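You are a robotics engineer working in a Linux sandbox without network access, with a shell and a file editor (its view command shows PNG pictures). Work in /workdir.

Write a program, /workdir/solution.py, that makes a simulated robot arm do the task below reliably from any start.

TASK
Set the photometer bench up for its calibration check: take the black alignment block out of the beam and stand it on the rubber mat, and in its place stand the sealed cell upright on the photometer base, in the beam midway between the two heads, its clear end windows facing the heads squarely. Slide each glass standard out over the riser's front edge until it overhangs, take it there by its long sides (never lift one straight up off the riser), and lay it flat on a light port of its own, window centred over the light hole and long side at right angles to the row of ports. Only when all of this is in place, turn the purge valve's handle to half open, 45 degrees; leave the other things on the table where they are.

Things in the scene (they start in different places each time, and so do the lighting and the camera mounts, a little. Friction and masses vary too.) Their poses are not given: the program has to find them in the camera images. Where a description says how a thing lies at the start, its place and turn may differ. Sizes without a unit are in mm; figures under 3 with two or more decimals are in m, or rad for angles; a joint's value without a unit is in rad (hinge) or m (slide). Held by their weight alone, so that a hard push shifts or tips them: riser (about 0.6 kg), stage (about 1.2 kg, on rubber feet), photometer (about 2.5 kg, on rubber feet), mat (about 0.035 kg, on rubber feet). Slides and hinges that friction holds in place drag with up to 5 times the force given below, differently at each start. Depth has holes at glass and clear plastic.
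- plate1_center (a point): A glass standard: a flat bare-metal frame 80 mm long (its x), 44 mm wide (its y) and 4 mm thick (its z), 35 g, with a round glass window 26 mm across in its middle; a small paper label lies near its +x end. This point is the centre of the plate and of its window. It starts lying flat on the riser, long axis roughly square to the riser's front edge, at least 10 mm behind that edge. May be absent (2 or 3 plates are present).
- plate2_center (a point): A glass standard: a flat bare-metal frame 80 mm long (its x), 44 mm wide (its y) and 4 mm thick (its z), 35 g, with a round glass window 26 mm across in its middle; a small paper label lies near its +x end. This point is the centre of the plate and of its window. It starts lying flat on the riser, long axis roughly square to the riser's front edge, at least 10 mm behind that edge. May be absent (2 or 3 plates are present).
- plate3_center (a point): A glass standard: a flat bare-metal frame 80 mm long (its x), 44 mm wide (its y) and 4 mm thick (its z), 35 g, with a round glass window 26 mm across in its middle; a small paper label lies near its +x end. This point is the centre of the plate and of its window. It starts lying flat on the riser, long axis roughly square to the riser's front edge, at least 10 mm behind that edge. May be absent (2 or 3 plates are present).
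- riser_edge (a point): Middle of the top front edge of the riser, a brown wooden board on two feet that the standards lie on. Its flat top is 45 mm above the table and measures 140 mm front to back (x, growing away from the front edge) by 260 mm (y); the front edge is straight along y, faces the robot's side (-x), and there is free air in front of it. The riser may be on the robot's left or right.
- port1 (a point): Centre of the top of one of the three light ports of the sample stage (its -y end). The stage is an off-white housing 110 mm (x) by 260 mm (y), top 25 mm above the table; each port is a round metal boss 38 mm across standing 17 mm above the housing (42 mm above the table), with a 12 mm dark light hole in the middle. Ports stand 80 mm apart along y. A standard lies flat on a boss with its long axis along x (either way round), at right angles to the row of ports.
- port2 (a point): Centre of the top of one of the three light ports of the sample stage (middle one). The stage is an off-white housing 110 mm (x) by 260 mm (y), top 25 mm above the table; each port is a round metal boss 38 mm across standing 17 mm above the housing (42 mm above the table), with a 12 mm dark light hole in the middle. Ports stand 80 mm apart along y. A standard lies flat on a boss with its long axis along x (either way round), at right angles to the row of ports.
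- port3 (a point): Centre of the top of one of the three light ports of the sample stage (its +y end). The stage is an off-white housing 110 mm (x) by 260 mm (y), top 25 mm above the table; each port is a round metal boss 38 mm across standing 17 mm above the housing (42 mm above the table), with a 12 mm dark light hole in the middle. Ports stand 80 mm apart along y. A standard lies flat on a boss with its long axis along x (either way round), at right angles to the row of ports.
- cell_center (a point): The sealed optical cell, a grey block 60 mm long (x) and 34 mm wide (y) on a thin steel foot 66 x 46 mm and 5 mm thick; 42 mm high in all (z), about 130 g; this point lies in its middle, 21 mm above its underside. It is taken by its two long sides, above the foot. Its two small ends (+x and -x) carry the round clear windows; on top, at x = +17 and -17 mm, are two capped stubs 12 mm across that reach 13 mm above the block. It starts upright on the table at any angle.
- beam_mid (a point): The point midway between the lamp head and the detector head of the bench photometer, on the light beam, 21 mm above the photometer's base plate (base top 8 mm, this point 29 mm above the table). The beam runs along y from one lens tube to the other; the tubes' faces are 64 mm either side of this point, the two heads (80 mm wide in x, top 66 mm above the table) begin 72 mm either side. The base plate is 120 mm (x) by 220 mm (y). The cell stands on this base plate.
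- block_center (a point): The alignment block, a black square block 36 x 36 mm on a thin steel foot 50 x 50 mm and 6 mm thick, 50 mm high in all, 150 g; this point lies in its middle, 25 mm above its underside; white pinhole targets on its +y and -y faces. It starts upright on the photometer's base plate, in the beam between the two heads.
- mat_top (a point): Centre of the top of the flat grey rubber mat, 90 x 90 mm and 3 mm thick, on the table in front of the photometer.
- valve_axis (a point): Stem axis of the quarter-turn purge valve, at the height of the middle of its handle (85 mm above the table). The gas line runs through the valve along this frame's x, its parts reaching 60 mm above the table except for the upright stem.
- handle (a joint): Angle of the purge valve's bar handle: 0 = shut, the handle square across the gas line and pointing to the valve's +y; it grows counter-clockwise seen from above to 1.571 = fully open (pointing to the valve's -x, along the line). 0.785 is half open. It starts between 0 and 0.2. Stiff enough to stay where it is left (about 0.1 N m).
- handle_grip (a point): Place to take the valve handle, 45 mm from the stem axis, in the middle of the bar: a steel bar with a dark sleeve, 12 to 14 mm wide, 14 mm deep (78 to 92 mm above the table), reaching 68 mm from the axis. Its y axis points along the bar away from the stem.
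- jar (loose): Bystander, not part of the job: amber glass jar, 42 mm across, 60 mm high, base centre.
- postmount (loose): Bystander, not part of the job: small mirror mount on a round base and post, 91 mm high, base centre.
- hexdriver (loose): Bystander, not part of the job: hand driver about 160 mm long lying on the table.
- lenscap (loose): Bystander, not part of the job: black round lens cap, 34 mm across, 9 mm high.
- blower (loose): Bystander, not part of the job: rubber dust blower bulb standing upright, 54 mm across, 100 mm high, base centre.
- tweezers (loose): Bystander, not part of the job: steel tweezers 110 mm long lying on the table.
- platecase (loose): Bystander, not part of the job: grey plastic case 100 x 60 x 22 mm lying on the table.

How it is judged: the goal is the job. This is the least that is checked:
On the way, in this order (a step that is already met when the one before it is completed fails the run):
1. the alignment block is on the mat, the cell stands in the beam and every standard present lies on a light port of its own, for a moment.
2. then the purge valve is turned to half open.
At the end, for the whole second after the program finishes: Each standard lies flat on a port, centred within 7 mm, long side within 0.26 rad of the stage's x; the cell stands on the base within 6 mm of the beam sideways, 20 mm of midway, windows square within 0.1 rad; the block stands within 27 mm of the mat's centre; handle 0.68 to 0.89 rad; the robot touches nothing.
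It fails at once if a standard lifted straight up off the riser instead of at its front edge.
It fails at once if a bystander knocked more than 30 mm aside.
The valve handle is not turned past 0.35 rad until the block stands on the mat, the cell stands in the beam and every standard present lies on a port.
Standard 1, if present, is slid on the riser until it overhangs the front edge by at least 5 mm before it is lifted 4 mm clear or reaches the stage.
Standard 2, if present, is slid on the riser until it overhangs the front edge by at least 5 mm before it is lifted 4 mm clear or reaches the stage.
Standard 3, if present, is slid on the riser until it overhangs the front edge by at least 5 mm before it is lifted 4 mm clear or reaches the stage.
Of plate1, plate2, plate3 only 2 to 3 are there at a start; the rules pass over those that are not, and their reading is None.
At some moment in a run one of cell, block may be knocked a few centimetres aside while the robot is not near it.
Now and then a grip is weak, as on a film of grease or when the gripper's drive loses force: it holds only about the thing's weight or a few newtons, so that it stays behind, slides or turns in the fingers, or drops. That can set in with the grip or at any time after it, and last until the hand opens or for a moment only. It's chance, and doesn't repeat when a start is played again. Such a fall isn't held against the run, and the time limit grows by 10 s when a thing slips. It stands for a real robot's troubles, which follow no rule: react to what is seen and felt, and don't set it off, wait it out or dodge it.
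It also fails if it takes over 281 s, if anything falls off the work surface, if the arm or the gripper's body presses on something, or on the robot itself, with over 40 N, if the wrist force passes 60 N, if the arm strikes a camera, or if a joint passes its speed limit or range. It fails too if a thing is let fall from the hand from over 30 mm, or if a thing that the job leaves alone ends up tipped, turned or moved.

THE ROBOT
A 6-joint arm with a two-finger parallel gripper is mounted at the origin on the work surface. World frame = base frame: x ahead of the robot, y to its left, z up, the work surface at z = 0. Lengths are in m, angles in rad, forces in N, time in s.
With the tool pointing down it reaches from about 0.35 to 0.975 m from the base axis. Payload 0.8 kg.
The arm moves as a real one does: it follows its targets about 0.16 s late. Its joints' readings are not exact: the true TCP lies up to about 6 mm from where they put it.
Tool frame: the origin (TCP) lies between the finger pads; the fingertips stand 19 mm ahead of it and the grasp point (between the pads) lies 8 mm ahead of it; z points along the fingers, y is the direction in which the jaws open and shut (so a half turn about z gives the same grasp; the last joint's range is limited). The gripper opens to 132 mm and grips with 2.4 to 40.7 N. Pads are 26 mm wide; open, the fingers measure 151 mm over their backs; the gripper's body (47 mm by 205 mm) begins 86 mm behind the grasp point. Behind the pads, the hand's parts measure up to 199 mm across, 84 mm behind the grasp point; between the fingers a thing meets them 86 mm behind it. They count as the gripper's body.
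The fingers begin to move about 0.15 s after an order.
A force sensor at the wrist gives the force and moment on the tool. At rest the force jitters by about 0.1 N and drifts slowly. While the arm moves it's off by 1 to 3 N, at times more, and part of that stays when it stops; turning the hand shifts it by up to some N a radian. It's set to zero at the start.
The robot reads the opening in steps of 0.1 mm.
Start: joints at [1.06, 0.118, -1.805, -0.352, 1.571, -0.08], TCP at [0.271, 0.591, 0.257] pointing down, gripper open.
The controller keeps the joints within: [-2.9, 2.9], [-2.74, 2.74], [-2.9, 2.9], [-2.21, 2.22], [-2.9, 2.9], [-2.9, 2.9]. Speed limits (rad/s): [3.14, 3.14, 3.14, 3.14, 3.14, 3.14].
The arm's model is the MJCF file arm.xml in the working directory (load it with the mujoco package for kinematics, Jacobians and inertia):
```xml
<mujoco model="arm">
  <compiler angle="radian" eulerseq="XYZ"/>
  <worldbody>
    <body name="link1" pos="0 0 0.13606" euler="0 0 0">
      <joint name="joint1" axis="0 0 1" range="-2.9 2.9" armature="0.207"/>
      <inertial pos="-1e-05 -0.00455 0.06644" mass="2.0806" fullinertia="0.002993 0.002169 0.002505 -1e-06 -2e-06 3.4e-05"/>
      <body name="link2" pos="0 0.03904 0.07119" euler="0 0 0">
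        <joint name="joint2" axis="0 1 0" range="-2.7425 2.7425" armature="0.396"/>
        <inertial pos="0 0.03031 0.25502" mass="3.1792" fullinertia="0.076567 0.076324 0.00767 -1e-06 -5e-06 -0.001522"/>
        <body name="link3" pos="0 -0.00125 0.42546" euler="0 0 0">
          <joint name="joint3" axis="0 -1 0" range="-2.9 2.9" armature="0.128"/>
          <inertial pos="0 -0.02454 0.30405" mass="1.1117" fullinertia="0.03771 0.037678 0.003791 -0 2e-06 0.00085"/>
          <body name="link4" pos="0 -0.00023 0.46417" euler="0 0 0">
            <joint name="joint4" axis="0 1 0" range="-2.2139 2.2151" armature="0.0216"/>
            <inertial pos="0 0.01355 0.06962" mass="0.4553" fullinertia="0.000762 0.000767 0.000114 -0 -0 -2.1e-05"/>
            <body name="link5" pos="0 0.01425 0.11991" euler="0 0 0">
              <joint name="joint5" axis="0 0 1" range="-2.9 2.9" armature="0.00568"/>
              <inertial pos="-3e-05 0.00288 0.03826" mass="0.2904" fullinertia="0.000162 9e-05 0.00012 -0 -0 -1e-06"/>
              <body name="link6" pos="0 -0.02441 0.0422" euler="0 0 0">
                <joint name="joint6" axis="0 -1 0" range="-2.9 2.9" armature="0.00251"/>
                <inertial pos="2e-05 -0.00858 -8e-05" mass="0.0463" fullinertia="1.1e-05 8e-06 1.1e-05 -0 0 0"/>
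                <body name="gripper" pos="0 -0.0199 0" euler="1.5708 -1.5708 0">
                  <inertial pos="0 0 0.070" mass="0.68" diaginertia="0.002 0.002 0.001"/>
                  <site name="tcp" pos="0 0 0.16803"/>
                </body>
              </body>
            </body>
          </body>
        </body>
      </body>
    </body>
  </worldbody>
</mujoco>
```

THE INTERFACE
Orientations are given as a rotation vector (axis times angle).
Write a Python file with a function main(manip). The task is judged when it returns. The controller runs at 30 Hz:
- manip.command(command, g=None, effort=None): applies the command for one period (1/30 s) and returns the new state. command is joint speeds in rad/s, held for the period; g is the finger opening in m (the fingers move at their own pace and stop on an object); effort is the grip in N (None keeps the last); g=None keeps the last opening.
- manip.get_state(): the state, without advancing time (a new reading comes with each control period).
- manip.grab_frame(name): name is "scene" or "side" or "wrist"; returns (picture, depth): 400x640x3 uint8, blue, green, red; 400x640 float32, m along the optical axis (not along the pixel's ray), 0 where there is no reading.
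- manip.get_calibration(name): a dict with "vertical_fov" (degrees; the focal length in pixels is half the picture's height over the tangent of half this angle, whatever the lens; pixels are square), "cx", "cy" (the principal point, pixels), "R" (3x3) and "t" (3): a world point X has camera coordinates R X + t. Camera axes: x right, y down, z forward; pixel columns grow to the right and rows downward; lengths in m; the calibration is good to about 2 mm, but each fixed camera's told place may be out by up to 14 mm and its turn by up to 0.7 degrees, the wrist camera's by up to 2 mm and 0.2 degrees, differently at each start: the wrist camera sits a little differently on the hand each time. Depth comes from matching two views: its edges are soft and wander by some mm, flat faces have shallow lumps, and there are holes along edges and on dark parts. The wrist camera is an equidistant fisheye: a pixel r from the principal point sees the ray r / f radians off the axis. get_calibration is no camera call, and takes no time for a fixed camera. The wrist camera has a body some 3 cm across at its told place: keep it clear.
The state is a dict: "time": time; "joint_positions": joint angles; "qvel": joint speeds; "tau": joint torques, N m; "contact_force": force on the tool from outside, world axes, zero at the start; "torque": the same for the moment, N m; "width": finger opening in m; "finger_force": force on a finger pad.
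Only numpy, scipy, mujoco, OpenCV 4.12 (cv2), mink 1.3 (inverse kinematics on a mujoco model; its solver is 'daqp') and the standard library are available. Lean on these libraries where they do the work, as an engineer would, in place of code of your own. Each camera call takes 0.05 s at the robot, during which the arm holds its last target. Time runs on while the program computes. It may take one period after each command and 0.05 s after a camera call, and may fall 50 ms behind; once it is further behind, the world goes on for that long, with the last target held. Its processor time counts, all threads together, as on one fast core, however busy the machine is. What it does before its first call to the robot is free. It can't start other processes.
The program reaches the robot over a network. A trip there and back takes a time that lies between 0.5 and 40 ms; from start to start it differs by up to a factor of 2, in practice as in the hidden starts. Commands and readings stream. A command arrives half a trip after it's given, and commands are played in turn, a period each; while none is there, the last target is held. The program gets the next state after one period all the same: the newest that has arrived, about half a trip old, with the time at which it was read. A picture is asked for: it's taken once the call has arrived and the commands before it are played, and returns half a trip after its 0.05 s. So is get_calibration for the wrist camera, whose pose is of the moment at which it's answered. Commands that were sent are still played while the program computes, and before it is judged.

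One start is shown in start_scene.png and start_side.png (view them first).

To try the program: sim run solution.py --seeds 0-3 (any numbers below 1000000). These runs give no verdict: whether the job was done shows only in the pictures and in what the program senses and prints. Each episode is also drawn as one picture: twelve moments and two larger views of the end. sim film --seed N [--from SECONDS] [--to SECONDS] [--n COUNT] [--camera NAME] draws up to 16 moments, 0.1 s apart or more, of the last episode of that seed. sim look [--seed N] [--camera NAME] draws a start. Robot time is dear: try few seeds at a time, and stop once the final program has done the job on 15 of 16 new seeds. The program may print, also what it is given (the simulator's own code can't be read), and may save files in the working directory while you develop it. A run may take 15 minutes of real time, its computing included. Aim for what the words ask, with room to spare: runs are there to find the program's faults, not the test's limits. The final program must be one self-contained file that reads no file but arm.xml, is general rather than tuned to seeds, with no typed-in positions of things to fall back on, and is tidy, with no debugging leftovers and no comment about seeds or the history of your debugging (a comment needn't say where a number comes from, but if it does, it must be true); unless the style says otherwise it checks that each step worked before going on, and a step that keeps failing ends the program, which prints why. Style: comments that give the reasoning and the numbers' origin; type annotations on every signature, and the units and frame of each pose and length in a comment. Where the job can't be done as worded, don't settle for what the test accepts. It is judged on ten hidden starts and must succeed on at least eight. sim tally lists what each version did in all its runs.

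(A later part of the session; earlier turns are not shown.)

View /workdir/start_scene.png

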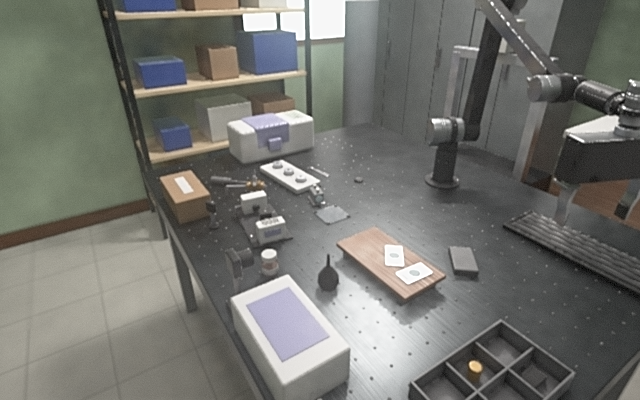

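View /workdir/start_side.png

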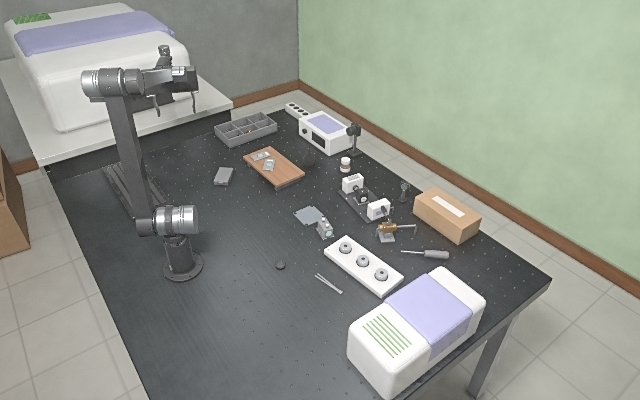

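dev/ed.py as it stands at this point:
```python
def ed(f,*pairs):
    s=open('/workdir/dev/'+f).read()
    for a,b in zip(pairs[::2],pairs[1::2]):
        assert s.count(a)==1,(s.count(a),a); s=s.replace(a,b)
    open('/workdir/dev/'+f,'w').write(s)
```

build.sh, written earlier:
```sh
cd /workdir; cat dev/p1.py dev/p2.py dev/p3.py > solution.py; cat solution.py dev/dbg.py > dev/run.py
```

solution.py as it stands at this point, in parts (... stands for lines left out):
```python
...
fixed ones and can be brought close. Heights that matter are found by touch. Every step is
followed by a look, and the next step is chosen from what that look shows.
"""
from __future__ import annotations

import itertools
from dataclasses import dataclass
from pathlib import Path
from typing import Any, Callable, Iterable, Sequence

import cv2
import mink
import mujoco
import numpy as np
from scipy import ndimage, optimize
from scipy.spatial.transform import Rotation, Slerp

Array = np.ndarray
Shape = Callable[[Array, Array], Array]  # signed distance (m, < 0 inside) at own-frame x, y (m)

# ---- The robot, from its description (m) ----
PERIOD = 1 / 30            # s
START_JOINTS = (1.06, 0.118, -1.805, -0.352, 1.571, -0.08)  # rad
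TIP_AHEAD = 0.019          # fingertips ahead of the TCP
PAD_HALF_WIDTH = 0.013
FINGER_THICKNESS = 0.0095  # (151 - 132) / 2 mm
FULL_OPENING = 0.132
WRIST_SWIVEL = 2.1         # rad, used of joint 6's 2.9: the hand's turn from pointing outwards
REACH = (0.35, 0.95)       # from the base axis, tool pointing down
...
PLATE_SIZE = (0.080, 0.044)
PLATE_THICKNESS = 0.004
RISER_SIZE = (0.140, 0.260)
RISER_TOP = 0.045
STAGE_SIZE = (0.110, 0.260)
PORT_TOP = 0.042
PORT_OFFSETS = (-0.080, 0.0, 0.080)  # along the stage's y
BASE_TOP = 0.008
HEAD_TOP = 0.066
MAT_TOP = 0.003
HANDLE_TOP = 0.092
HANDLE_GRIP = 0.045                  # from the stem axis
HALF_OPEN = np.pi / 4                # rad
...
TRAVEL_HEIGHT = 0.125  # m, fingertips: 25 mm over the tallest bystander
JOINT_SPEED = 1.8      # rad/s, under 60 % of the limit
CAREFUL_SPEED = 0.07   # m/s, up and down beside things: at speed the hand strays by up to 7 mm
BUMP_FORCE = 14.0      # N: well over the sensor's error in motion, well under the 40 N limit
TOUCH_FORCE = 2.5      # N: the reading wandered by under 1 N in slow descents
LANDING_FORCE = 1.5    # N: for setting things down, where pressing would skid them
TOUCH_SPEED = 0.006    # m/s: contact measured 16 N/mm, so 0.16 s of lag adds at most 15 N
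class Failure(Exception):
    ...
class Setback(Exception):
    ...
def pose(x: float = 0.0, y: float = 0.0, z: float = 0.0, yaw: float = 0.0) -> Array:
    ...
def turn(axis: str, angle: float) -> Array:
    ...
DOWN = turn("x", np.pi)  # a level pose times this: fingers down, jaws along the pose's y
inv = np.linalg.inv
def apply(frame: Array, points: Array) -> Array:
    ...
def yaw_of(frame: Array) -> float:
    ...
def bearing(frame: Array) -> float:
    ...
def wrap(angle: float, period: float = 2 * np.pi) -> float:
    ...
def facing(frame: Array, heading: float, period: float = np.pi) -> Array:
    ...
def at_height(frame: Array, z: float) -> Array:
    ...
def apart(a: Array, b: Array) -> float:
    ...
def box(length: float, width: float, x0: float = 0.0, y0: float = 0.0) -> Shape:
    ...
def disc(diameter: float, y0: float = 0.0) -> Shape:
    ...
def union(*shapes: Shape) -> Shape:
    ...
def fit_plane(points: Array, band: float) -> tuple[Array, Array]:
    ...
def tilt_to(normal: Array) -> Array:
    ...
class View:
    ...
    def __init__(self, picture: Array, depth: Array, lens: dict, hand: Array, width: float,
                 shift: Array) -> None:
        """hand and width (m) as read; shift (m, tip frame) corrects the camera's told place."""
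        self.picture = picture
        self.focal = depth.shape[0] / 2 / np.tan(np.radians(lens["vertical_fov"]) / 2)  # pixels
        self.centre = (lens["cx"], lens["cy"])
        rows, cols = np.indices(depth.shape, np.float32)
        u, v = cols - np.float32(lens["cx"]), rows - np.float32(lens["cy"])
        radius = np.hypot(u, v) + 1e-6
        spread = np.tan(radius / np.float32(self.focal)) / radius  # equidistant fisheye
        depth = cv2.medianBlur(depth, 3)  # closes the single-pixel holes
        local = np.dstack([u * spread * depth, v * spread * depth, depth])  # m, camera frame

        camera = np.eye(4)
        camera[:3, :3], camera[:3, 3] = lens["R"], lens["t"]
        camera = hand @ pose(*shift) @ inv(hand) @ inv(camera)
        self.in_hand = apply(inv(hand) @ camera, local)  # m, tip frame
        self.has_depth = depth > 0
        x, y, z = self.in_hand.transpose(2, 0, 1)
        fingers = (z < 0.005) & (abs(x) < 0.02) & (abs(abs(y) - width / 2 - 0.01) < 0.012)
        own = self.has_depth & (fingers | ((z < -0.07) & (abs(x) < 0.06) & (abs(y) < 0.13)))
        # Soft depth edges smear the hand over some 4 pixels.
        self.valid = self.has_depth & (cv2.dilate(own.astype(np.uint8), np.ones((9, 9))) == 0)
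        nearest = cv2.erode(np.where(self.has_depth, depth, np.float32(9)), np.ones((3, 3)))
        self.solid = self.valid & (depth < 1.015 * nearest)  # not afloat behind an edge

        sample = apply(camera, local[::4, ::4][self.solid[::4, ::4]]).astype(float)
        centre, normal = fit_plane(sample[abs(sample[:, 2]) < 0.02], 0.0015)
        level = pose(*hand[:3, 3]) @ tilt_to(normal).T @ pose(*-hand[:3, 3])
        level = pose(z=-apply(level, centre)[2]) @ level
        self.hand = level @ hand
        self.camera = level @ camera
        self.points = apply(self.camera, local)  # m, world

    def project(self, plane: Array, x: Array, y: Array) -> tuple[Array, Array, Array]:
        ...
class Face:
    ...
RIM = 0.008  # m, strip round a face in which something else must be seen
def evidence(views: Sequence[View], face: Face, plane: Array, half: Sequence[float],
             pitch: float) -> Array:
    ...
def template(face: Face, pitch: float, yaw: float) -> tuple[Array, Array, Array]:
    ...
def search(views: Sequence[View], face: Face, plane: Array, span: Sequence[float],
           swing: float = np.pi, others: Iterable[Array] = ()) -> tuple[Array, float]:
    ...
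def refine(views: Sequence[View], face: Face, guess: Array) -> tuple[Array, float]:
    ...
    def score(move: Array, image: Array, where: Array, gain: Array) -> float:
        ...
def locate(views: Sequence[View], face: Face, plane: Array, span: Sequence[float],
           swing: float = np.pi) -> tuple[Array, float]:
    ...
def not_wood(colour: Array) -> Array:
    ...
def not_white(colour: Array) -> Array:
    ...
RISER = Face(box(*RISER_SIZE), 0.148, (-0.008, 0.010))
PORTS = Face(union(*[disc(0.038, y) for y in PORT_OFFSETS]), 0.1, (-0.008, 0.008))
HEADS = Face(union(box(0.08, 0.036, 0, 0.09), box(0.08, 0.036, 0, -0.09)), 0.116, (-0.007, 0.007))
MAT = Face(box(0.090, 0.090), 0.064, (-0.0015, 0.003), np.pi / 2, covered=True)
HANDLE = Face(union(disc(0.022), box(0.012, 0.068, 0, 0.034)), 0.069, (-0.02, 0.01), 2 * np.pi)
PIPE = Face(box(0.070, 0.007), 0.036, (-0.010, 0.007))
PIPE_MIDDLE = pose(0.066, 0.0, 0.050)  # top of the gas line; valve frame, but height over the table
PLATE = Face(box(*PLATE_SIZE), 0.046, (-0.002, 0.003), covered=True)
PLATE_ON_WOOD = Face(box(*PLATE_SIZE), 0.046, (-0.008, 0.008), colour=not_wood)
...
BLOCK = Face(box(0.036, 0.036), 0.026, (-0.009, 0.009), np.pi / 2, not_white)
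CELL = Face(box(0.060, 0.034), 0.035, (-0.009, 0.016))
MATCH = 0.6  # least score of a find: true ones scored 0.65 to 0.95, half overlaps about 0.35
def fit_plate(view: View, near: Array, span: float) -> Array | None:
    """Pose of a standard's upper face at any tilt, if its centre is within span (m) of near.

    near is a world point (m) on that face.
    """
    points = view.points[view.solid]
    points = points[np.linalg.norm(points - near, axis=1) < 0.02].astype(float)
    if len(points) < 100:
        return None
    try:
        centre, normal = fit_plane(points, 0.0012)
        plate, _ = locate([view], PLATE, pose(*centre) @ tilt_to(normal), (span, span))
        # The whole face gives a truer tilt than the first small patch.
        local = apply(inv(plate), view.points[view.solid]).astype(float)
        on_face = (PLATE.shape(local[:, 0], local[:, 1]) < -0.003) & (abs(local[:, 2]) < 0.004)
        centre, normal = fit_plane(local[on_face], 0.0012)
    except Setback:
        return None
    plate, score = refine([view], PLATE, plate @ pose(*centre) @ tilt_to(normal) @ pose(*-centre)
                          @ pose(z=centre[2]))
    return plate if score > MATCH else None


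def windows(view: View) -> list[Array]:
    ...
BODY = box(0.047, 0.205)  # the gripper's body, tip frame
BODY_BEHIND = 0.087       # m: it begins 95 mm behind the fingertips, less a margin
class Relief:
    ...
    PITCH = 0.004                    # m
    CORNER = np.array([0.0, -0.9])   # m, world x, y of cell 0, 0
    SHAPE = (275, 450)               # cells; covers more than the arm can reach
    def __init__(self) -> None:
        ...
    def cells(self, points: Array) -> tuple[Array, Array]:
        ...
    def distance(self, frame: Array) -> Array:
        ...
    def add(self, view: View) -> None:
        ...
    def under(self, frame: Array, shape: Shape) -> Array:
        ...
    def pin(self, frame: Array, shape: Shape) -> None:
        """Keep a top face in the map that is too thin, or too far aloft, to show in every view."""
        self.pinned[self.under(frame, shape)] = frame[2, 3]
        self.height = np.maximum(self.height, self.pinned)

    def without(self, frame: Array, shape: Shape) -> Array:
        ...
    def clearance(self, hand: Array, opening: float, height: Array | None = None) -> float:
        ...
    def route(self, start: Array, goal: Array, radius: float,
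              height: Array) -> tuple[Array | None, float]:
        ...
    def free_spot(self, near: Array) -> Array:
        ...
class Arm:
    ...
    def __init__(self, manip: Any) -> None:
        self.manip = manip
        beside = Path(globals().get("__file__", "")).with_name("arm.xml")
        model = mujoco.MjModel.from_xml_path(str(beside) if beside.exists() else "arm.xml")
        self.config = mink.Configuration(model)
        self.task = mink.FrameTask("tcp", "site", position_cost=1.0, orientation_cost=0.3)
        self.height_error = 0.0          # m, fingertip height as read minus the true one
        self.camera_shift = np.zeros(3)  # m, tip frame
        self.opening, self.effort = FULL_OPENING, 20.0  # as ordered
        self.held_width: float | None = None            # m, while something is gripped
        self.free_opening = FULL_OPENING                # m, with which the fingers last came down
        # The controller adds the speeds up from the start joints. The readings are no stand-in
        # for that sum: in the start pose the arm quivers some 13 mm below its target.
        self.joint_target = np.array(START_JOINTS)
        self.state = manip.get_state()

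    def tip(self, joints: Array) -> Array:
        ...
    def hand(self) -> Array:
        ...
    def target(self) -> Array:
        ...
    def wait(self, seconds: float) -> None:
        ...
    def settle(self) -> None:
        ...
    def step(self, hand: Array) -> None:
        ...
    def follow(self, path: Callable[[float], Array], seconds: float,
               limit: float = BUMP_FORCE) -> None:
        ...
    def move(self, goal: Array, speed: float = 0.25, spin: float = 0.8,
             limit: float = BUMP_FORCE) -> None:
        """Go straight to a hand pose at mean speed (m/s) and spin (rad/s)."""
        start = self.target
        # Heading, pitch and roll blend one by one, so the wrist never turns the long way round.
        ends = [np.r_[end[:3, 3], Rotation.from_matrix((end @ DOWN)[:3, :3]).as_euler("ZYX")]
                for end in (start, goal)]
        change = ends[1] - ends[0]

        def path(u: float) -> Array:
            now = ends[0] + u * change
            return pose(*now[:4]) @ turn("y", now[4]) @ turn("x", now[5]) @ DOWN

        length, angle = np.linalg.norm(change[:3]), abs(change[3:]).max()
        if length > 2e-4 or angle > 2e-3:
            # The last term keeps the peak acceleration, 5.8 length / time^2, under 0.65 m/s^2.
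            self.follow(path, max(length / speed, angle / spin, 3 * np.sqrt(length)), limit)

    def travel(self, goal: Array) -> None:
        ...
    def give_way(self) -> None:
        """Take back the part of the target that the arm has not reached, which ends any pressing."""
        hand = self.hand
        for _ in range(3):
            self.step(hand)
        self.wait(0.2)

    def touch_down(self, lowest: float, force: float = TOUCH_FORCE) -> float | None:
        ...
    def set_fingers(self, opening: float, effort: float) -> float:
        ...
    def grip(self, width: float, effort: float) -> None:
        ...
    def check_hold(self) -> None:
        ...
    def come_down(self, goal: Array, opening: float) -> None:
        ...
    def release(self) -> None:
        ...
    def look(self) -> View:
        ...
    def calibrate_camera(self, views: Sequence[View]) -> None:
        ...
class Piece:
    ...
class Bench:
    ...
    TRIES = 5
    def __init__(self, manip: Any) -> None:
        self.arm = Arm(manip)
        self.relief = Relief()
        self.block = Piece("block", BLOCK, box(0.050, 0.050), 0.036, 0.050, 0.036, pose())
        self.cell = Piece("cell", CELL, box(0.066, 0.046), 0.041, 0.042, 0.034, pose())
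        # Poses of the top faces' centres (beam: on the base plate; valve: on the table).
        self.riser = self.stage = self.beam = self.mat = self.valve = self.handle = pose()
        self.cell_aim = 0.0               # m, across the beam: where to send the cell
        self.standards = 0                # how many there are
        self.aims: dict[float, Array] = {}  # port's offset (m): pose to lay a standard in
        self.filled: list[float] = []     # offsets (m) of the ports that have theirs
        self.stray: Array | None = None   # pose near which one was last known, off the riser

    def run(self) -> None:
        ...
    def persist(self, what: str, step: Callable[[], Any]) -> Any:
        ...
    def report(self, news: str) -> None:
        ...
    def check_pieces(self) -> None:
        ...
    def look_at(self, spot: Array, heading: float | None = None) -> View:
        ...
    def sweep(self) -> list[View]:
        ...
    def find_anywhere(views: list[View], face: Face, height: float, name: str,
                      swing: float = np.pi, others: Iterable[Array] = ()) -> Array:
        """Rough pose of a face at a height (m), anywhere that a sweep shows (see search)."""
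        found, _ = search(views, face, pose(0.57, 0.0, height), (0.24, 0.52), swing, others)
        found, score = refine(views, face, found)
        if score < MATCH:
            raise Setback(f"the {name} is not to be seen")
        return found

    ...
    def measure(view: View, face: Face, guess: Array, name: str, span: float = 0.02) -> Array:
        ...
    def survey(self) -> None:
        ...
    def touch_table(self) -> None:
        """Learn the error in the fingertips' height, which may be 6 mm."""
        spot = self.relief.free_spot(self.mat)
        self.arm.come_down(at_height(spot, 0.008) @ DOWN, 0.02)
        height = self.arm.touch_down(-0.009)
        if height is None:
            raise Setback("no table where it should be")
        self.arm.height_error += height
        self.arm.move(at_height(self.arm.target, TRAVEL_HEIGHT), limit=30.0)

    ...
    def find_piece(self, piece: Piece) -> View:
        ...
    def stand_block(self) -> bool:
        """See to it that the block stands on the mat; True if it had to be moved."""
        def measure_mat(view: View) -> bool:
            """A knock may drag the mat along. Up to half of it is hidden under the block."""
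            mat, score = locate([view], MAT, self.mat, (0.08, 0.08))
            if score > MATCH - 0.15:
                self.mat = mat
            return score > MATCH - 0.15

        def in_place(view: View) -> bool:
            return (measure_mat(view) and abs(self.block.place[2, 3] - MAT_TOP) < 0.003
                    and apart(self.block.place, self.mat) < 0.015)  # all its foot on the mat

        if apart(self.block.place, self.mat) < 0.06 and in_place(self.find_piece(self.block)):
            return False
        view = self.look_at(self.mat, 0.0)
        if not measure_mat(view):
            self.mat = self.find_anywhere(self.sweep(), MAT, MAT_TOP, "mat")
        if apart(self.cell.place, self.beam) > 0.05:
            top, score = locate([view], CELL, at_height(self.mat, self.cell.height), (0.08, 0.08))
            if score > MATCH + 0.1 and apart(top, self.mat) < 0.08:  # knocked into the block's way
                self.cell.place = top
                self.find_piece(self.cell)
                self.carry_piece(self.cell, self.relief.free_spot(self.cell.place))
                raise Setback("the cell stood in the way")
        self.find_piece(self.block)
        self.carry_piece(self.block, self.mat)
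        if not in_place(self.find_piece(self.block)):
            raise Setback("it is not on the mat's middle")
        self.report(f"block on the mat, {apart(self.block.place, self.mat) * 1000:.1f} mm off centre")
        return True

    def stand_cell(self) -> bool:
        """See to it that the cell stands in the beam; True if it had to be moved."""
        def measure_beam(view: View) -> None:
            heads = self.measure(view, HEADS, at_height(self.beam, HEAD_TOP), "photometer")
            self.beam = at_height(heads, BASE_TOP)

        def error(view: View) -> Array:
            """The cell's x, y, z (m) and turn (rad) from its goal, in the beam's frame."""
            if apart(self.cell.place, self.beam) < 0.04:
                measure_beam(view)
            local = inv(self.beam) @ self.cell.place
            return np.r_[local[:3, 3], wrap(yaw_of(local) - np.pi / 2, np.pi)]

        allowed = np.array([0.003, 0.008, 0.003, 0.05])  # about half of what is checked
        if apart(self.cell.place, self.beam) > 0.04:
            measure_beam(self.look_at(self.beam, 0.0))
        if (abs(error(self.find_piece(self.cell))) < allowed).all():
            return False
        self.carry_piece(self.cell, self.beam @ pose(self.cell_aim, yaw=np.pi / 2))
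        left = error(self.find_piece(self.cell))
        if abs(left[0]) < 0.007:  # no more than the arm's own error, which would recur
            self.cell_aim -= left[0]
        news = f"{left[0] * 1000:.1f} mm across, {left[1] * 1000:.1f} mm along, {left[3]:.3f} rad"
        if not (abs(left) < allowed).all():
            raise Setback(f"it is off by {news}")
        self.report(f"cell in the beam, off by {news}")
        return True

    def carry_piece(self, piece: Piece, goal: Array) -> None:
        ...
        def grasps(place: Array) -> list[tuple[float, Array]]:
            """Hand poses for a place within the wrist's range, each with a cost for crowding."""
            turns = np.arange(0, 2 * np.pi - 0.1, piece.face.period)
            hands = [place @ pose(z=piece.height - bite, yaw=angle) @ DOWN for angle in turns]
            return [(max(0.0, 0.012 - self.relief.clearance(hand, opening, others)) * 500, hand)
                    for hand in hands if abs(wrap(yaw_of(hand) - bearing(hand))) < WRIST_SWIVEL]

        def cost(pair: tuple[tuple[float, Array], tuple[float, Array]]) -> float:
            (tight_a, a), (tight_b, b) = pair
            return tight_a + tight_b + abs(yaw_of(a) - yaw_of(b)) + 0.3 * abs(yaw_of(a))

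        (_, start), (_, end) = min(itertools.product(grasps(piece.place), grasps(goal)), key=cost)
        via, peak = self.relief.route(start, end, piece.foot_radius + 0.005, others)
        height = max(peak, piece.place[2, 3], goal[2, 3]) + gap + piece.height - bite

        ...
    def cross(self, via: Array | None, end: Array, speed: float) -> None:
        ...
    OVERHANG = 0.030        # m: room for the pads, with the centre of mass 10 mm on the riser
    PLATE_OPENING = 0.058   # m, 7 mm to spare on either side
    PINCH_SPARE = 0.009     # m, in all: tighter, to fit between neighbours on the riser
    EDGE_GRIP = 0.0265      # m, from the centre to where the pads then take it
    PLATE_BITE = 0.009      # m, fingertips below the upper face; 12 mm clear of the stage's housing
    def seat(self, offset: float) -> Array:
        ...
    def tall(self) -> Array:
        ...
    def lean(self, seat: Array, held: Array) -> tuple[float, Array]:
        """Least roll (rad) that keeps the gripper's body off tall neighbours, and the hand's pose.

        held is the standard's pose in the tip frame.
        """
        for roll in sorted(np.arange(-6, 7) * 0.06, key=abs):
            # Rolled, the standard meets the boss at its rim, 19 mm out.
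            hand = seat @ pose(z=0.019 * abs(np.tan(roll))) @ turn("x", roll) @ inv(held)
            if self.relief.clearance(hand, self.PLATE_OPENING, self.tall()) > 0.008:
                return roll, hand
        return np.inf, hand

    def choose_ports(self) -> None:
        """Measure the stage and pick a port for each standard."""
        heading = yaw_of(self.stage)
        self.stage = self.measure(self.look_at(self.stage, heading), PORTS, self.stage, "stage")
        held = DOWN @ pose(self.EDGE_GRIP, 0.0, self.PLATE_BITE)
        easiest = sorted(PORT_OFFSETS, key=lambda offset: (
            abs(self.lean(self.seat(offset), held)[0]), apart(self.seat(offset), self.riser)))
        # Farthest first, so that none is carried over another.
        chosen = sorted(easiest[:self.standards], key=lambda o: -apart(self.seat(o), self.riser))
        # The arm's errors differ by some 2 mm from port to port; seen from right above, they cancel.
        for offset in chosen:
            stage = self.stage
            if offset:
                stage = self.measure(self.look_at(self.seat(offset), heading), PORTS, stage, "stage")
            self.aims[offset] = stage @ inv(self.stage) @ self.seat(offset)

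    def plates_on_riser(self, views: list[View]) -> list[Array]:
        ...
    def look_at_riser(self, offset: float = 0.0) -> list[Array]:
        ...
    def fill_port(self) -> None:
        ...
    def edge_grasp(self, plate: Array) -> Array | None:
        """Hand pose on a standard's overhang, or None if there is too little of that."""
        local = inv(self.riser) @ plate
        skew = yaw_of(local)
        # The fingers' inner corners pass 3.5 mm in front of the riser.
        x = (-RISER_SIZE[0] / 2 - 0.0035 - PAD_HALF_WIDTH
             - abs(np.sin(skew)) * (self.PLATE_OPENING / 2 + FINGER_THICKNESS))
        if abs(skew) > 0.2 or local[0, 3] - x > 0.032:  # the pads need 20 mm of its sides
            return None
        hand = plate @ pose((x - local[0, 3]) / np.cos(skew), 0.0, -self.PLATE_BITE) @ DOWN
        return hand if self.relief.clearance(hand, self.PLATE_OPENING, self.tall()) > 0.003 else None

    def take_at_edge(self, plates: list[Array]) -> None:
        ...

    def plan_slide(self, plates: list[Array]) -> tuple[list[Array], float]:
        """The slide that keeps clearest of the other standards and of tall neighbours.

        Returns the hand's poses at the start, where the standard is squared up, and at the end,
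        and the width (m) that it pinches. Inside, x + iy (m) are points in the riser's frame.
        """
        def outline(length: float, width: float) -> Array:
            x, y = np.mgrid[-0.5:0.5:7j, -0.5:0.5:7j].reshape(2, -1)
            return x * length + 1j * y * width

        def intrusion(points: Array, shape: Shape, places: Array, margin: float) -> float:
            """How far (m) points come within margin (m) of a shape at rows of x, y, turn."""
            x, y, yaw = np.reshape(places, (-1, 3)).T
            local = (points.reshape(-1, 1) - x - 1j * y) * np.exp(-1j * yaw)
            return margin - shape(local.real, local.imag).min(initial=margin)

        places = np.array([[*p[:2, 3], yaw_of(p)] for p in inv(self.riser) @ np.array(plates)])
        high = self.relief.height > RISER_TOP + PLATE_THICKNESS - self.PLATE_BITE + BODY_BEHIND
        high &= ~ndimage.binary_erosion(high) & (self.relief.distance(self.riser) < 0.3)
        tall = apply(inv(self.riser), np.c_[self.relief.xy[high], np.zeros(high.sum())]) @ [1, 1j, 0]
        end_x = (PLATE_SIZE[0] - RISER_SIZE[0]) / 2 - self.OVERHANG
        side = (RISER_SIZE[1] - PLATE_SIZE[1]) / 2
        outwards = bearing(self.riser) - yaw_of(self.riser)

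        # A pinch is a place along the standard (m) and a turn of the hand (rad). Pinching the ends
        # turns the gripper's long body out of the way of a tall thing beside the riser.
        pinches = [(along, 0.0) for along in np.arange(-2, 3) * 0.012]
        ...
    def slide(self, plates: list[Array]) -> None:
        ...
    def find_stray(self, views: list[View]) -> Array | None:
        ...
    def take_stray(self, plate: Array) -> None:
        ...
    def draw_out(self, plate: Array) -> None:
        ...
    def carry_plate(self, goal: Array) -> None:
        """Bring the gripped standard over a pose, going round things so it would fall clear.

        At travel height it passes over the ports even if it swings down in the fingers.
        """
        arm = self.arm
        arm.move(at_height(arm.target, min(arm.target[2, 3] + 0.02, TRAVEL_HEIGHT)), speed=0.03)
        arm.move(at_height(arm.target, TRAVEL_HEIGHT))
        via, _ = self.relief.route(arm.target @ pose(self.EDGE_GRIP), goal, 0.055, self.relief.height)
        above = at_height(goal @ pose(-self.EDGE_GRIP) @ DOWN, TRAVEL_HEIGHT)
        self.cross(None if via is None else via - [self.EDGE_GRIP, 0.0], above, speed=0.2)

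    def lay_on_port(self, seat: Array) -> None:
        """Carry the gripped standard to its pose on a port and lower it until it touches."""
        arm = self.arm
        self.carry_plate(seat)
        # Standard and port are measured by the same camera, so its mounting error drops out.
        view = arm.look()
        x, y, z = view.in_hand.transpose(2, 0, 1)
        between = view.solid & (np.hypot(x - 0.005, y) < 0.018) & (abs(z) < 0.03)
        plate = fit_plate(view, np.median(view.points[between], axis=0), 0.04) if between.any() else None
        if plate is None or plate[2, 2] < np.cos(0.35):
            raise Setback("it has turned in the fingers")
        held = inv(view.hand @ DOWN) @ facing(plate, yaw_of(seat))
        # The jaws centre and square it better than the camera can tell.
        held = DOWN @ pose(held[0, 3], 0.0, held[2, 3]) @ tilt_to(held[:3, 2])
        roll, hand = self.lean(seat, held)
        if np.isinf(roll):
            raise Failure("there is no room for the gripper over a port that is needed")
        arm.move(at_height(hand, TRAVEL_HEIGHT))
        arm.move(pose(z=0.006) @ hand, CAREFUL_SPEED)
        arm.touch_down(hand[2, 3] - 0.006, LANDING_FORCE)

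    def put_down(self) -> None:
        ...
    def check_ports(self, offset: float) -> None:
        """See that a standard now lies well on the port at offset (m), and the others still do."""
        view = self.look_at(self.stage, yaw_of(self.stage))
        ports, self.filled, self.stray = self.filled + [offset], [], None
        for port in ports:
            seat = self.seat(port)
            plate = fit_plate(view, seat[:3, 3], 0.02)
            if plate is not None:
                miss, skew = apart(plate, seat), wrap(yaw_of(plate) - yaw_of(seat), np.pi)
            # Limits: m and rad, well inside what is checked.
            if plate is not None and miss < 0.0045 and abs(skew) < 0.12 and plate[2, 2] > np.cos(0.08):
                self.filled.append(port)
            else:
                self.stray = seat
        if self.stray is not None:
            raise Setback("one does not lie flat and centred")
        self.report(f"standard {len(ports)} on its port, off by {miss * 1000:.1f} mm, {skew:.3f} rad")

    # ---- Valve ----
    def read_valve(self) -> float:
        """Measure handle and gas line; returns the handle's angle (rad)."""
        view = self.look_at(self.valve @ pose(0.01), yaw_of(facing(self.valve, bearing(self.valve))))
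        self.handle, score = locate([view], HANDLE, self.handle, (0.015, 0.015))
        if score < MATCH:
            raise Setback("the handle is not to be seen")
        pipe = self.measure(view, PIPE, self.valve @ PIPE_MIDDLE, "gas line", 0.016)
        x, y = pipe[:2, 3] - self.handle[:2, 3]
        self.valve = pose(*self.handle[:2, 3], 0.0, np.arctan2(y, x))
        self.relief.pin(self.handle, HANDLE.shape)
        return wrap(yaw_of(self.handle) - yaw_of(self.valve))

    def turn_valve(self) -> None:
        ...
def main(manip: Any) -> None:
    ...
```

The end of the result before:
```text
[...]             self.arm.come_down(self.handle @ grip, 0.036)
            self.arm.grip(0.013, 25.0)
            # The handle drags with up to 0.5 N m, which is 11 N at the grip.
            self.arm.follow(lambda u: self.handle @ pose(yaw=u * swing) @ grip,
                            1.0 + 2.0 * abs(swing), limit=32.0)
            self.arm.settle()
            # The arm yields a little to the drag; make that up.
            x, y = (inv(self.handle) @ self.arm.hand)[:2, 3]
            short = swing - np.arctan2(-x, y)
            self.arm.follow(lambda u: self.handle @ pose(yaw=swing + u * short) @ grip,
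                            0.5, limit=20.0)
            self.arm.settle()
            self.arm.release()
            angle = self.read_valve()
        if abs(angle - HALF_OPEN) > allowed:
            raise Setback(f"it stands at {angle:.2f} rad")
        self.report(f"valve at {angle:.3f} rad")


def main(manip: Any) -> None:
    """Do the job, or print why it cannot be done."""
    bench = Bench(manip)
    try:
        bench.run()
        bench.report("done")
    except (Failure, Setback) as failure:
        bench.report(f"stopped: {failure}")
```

```bash
cd /workdir/dev; python3 - <<'E'
from ed import ed
ed('p1.py',"from pathlib import Path\n","","import Rotation, Slerp","import Rotation",
'''        self.valid = self.has_depth & (cv2''','''        self.valid = self.has_depth & (cv2''',
'''    plate, score = refine([view], PLATE, plate @ pose(*centre) @ tilt_to(normal) @ pose(*-centre)
                          @ pose(z=centre[2]))
''','''    plate = plate @ pose(*centre) @ tilt_to(normal) @ pose(*-centre[:2])
    plate, score = refine([view], PLATE, plate)
''',
"Keep a top face in the map that is too thin, or too far aloft, to show in every view.","Keep a top face in the map even if later views miss it and see the table below.")
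ed('p2.py','''        beside = Path(globals().get("__file__", "")).with_name("arm.xml")
        model = mujoco.MjModel.from_xml_path(str(beside) if beside.exists() else "arm.xml")
        self.config = mink.Configuration(model)
''','''        self.config = mink.Configuration(mujoco.MjModel.from_xml_path("arm.xml"))
''',"Take back the part of the target that the arm has not reached, which ends any pressing.","Take back the part of the target that the arm has not reached, to end any pressing.",
"= FULL_OPENING, 20.0  # as ordered","= FULL_OPENING, 20.0  # m and N, as ordered",
"np.array(START_JOINTS)\n","np.array(START_JOINTS)  # rad\n",
"        # Heading, pitch and roll blend one by one,","        # Heading, pitch and roll blend separately,")
ed('p3.py','''        self.report(f"block on the mat, {apart(self.block.place, self.mat) * 1000:.1f} mm off centre")
''','''        self.report(f"block on the mat, off by {apart(self.block.place, self.mat) * 1000:.1f} mm")
''',
"# The arm's errors differ by some 2 mm from port to port; seen from right above, they cancel.","# The arm's error differs by some 2 mm between ports, but cancels in a view from above.",
'''                stage = self.measure(self.look_at(self.seat(offset), heading), PORTS, stage, "stage")
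            self.aims[offset] = stage @ inv(self.stage) @ self.seat(offset)
''','''                view = self.look_at(self.seat(offset), heading)
                stage = self.measure(view, PORTS, stage, "stage")
            self.aims[offset] = stage @ pose(0.0, offset, PLATE_THICKNESS)
''',
'''        return hand if self.relief.clearance(hand, self.PLATE_OPENING, self.tall()) > 0.003 else None
''','''        room = self.relief.clearance(hand, self.PLATE_OPENING, self.tall())
        return hand if room > 0.003 else None
''',
'''        tall = apply(inv(self.riser), np.c_[self.relief.xy[high], np.zeros(high.sum())]) @ [1, 1j, 0]
''','''        tall = np.c_[self.relief.xy[high], self.relief.height[high]]
        tall = apply(inv(self.riser), tall) @ [1, 1j, 0]
''',
'''        via, _ = self.relief.route(arm.target @ pose(self.EDGE_GRIP), goal, 0.055, self.relief.height)
''','''        centre = arm.target @ pose(self.EDGE_GRIP)
        via, _ = self.relief.route(centre, goal, PLATE.radius + 0.009, self.relief.height)
''',
'''        plate = fit_plate(view, np.median(view.points[between], axis=0), 0.04) if between.any() else None
        if plate is None or plate[2, 2] < np.cos(0.35):
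''','''        plate = None
        if between.any():
            plate = fit_plate(view, np.median(view.points[between], axis=0), 0.04)
        if plate is None or plate[2, 2] < np.cos(0.35):  # rad: as far as the hand may tilt to suit
''',
'''raise Failure("there is no room for the gripper over a port that is needed")''','''raise Setback("there is no room for the gripper over the port")''',
"np.arange(-6, 7) * 0.06, key=abs):","np.arange(-12, 13) * 0.04, key=abs):  # more, and a finger hits the stage",
'''            seat = self.seat(port)
            plate = fit_plate(view, seat[:3, 3], 0.02)
            if plate is not None:
                miss, skew = apart(plate, seat), wrap(yaw_of(plate) - yaw_of(seat), np.pi)
            # Limits: m and rad, well inside what is checked.
            if plate is not None and miss < 0.0045 and abs(skew) < 0.12 and plate[2, 2] > np.cos(0.08):
                self.filled.append(port)
            else:
                self.stray = seat
        if self.stray is not None:
            raise Setback("one does not lie flat and centred")
        self.report(f"standard {len(ports)} on its port, off by {miss * 1000:.1f} mm, {skew:.3f} rad")
''','''            seat = self.seat(port)
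            plate = fit_plate(view, seat[:3, 3], 0.02)
            miss = skew = tilt = np.inf  # m, rad, rad
            if plate is not None:
                miss, tilt = apart(plate, seat), np.hypot(*plate[:2, 2])
                skew = abs(wrap(yaw_of(plate) - yaw_of(seat), np.pi))
            if miss < 0.0045 and skew < 0.12 and tilt < 0.08:  # well inside what is checked
                self.filled.append(port)
            else:
                self.stray = seat
        if self.stray is not None:
            raise Setback("one does not lie flat and centred")
        self.report(f"standard {len(ports)} laid, off by {miss * 1000:.1f} mm, {skew:.3f} rad")
''',
'''        view = self.look_at(self.valve @ pose(0.01), yaw_of(facing(self.valve, bearing(self.valve))))
''','''        heading = yaw_of(facing(self.valve, bearing(self.valve)))
        view = self.look_at(self.valve @ pose(0.01), heading)
''',
'''        self.cell_aim = 0.0               # m, across the beam: where to send the cell
        self.standards = 0                # how many there are
        self.aims: dict[float, Array] = {}  # port's offset (m): pose to lay a standard in
        self.filled: list[float] = []     # offsets (m) of the ports that have theirs
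        self.stray: Array | None = None   # pose near which one was last known, off the riser
''','''        self.cell_aim = 0.0                 # m, across the beam: where to send the cell
        self.standards = 0                  # how many there are
        self.aims: dict[float, Array] = {}  # chosen port's offset (m): pose to lay a standard in
        self.filled: list[float] = []       # offsets (m) of the ports that have theirs
        self.stray: Array | None = None     # pose near which a picked-up standard was last known
''',
'''        def in_place(view: View) -> bool:
''','''        def in_place(view: View) -> bool:
            """Whether the block, just found in this view, stands well on the mat."""
''',
'''        def measure_beam(view: View) -> None:
''','''        def measure_beam(view: View) -> None:
            """The beam runs midway through both heads."""
''',
'''Array]]) -> float:
            (tight_a''','''Array]]) -> float:
            """Room for the fingers counts most, then little turning (rad)."""
            (tight_a''',
'''        def outline(length: float, width: float) -> Array:
''','''        def outline(length: float, width: float) -> Array:
            """Points all over a rectangle (m) about the origin."""
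''',
'''        found, _ = search(views, face, pose(0.57, 0.0, height), (0.24, 0.52), swing, others)
''','''        # The area (m, world) is what the sweep shows of the arm's reach.
        found, _ = search(views, face, pose(0.57, 0.0, height), (0.24, 0.52), swing, others)
''',
'''        spot = self.relief.free_spot(self.mat)
''','''        spot = self.relief.free_spot(self.mat)
''')
ed('p2.py','''        def path(u: float) -> Array:
''','''        def path(u: float) -> Array:
            """Hand pose at share u of the way."""
''')
E
sh build.sh; cd ..; awk 'length>100{print FILENAME": "FNR": "length}' solution.py; wc -l solution.py; rm -f dev/data/r_*; cp solution.py dev/v1.py; sim run solution.py --seeds 100-107 | grep -v drawn
```

```text
1337 solution.py
seed 100: ran (147.73 s, 1.4 s of it while the program computed)
  peaks (forces smoothed over 0.04 s; joint_speed as a share of its limit): {'wrist_N': 14.17, 'joint_speed': 0.65}
  printed:
      10.6 s  found everything, with 2 standards
      38.8 s  block on the mat, off by 1.4 mm
      57.6 s  cell in the beam, off by 2.1 mm across, -0.1 mm along, -0.005 rad
      92.2 s  standard 1 laid, off by 1.6 mm, 0.016 rad
     124.2 s  standard 2 laid, off by 0.5 mm, 0.004 rad
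     141.9 s  valve at 0.781 rad
     146.4 s  done
seed 101: ran (152.18 s, 1.65 s of it while the program computed)
  peaks (forces smoothed over 0.04 s; joint_speed as a share of its limit): {'wrist_N': 17.03, 'joint_speed': 0.54}
  printed:
      10.6 s  found everything, with 2 standards
      27.6 s  could not stand the block on the mat: it slipped out of the fingers
      44.1 s  block on the mat, off by 0.8 mm
      63.2 s  cell in the beam, off by 1.6 mm across, 0.4 mm along, -0.006 rad
      97.4 s  standard 1 laid, off by 1.1 mm, 0.014 rad
     128.0 s  standard 2 laid, off by 0.7 mm, 0.010 rad
     146.3 s  valve at 0.778 rad
     150.9 s  done
seed 102: ran (144.32 s, 1.44 s of it while the program computed)
  peaks (forces smoothed over 0.04 s; joint_speed as a share of its limit): {'wrist_N': 16.01, 'joint_speed': 0.63}
  printed:
      10.6 s  found everything, with 2 standards
      39.4 s  block on the mat, off by 2.1 mm
      57.3 s  cell in the beam, off by 2.1 mm across, -2.8 mm along, 0.001 rad
      90.0 s  standard 1 laid, off by 1.5 mm, 0.012 rad
     120.8 s  standard 2 laid, off by 1.4 mm, 0.010 rad
     138.6 s  valve at 0.775 rad
     143.0 s  done
seed 103: ran (159.05 s, 1.59 s of it while the program computed)
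  peaks (forces smoothed over 0.04 s; joint_speed as a share of its limit): {'wrist_N': 16.53, 'joint_speed': 0.6}
  printed:
      10.6 s  found everything, with 2 standards
      44.6 s  block on the mat, off by 1.6 mm
      65.1 s  cell in the beam, off by 1.4 mm across, -2.9 mm along, -0.007 rad
      97.5 s  standard 1 laid, off by 0.7 mm, 0.017 rad
     115.0 s  could not lay a standard on its port: it slipped out of the fingers
     135.3 s  standard 2 laid, off by 1.0 mm, 0.006 rad
     152.9 s  valve at 0.767 rad
     157.8 s  done
seed 104: ran (148.22 s, 1.85 s of it while the program computed)
  peaks (forces smoothed over 0.04 s; joint_speed as a share of its limit): {'wrist_N': 16.65, 'joint_speed': 0.54}
  printed:
      10.6 s  found everything, with 2 standards
      37.2 s  block on the mat, off by 0.8 mm
      57.5 s  cell in the beam, off by 1.9 mm across, 1.3 mm along, -0.001 rad
      92.1 s  standard 1 laid, off by 0.8 mm, 0.011 rad
     123.9 s  standard 2 laid, off by 1.1 mm, 0.012 rad
     142.6 s  valve at 0.773 rad
     146.9 s  done
seed 105: ran (172.83 s, 1.91 s of it while the program computed)
  peaks (forces smoothed over 0.04 s; joint_speed as a share of its limit): {'wrist_N': 15.37, 'joint_speed': 0.49}
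  printed:
      10.6 s  found everything, with 3 standards
      34.6 s  block on the mat, off by 0.9 mm
      54.7 s  cell in the beam, off by 1.8 mm across, 0.0 mm along, 0.008 rad
      91.3 s  standard 1 laid, off by 2.9 mm, 0.000 rad
     120.9 s  standard 2 laid, off by 1.1 mm, 0.019 rad
     150.7 s  standard 3 laid, off by 1.3 mm, 0.004 rad
     167.2 s  valve at 0.760 rad
     171.5 s  done
seed 106: ran (186.97 s, 1.89 s of it while the program computed)
  peaks (forces smoothed over 0.04 s; joint_speed as a share of its limit): {'wrist_N': 14.4, 'joint_speed': 0.62}
  printed:
      10.6 s  found everything, with 2 standards
      35.0 s  block on the mat, off by 1.8 mm
      52.4 s  cell in the beam, off by 2.0 mm across, -1.8 mm along, -0.012 rad
      86.3 s  standard 1 laid, off by 1.1 mm, 0.007 rad
     118.2 s  standard 2 laid, off by 0.8 mm, 0.002 rad
     137.3 s  could not keep the cell in the beam: it is off by -5.6 mm across, -0.6 mm along, 0.001 rad
     150.6 s  could not keep the cell in the beam: it is off by 4.5 mm across, 0.0 mm along, 0.004 rad
     163.9 s  cell in the beam, off by 0.7 mm across, 0.3 mm along, -0.002 rad
     180.6 s  valve at 0.778 rad
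     185.7 s  done
seed 107: ran (203.9 s, 1.73 s of it while the program computed)
  peaks (forces smoothed over 0.04 s; joint_speed as a share of its limit): {'wrist_N': 16.65, 'joint_speed': 0.53}
  printed:
      10.6 s  found everything, with 3 standards
      35.5 s  block on the mat, off by 0.9 mm
      53.0 s  cell in the beam, off by 1.2 mm across, -2.6 mm along, -0.008 rad
      89.2 s  standard 1 laid, off by 1.5 mm, 0.007 rad
     118.5 s  standard 2 laid, off by 1.5 mm, 0.008 rad
     147.9 s  standard 3 laid, off by 1.0 mm, 0.015 rad
     160.0 s  could not keep the cell in the beam: it slipped out of the fingers
     180.8 s  cell in the beam, off by 0.2 mm across, 0.7 mm along, 0.010 rad
     198.0 s  valve at 0.783 rad
     202.6 s  done
8 run
```

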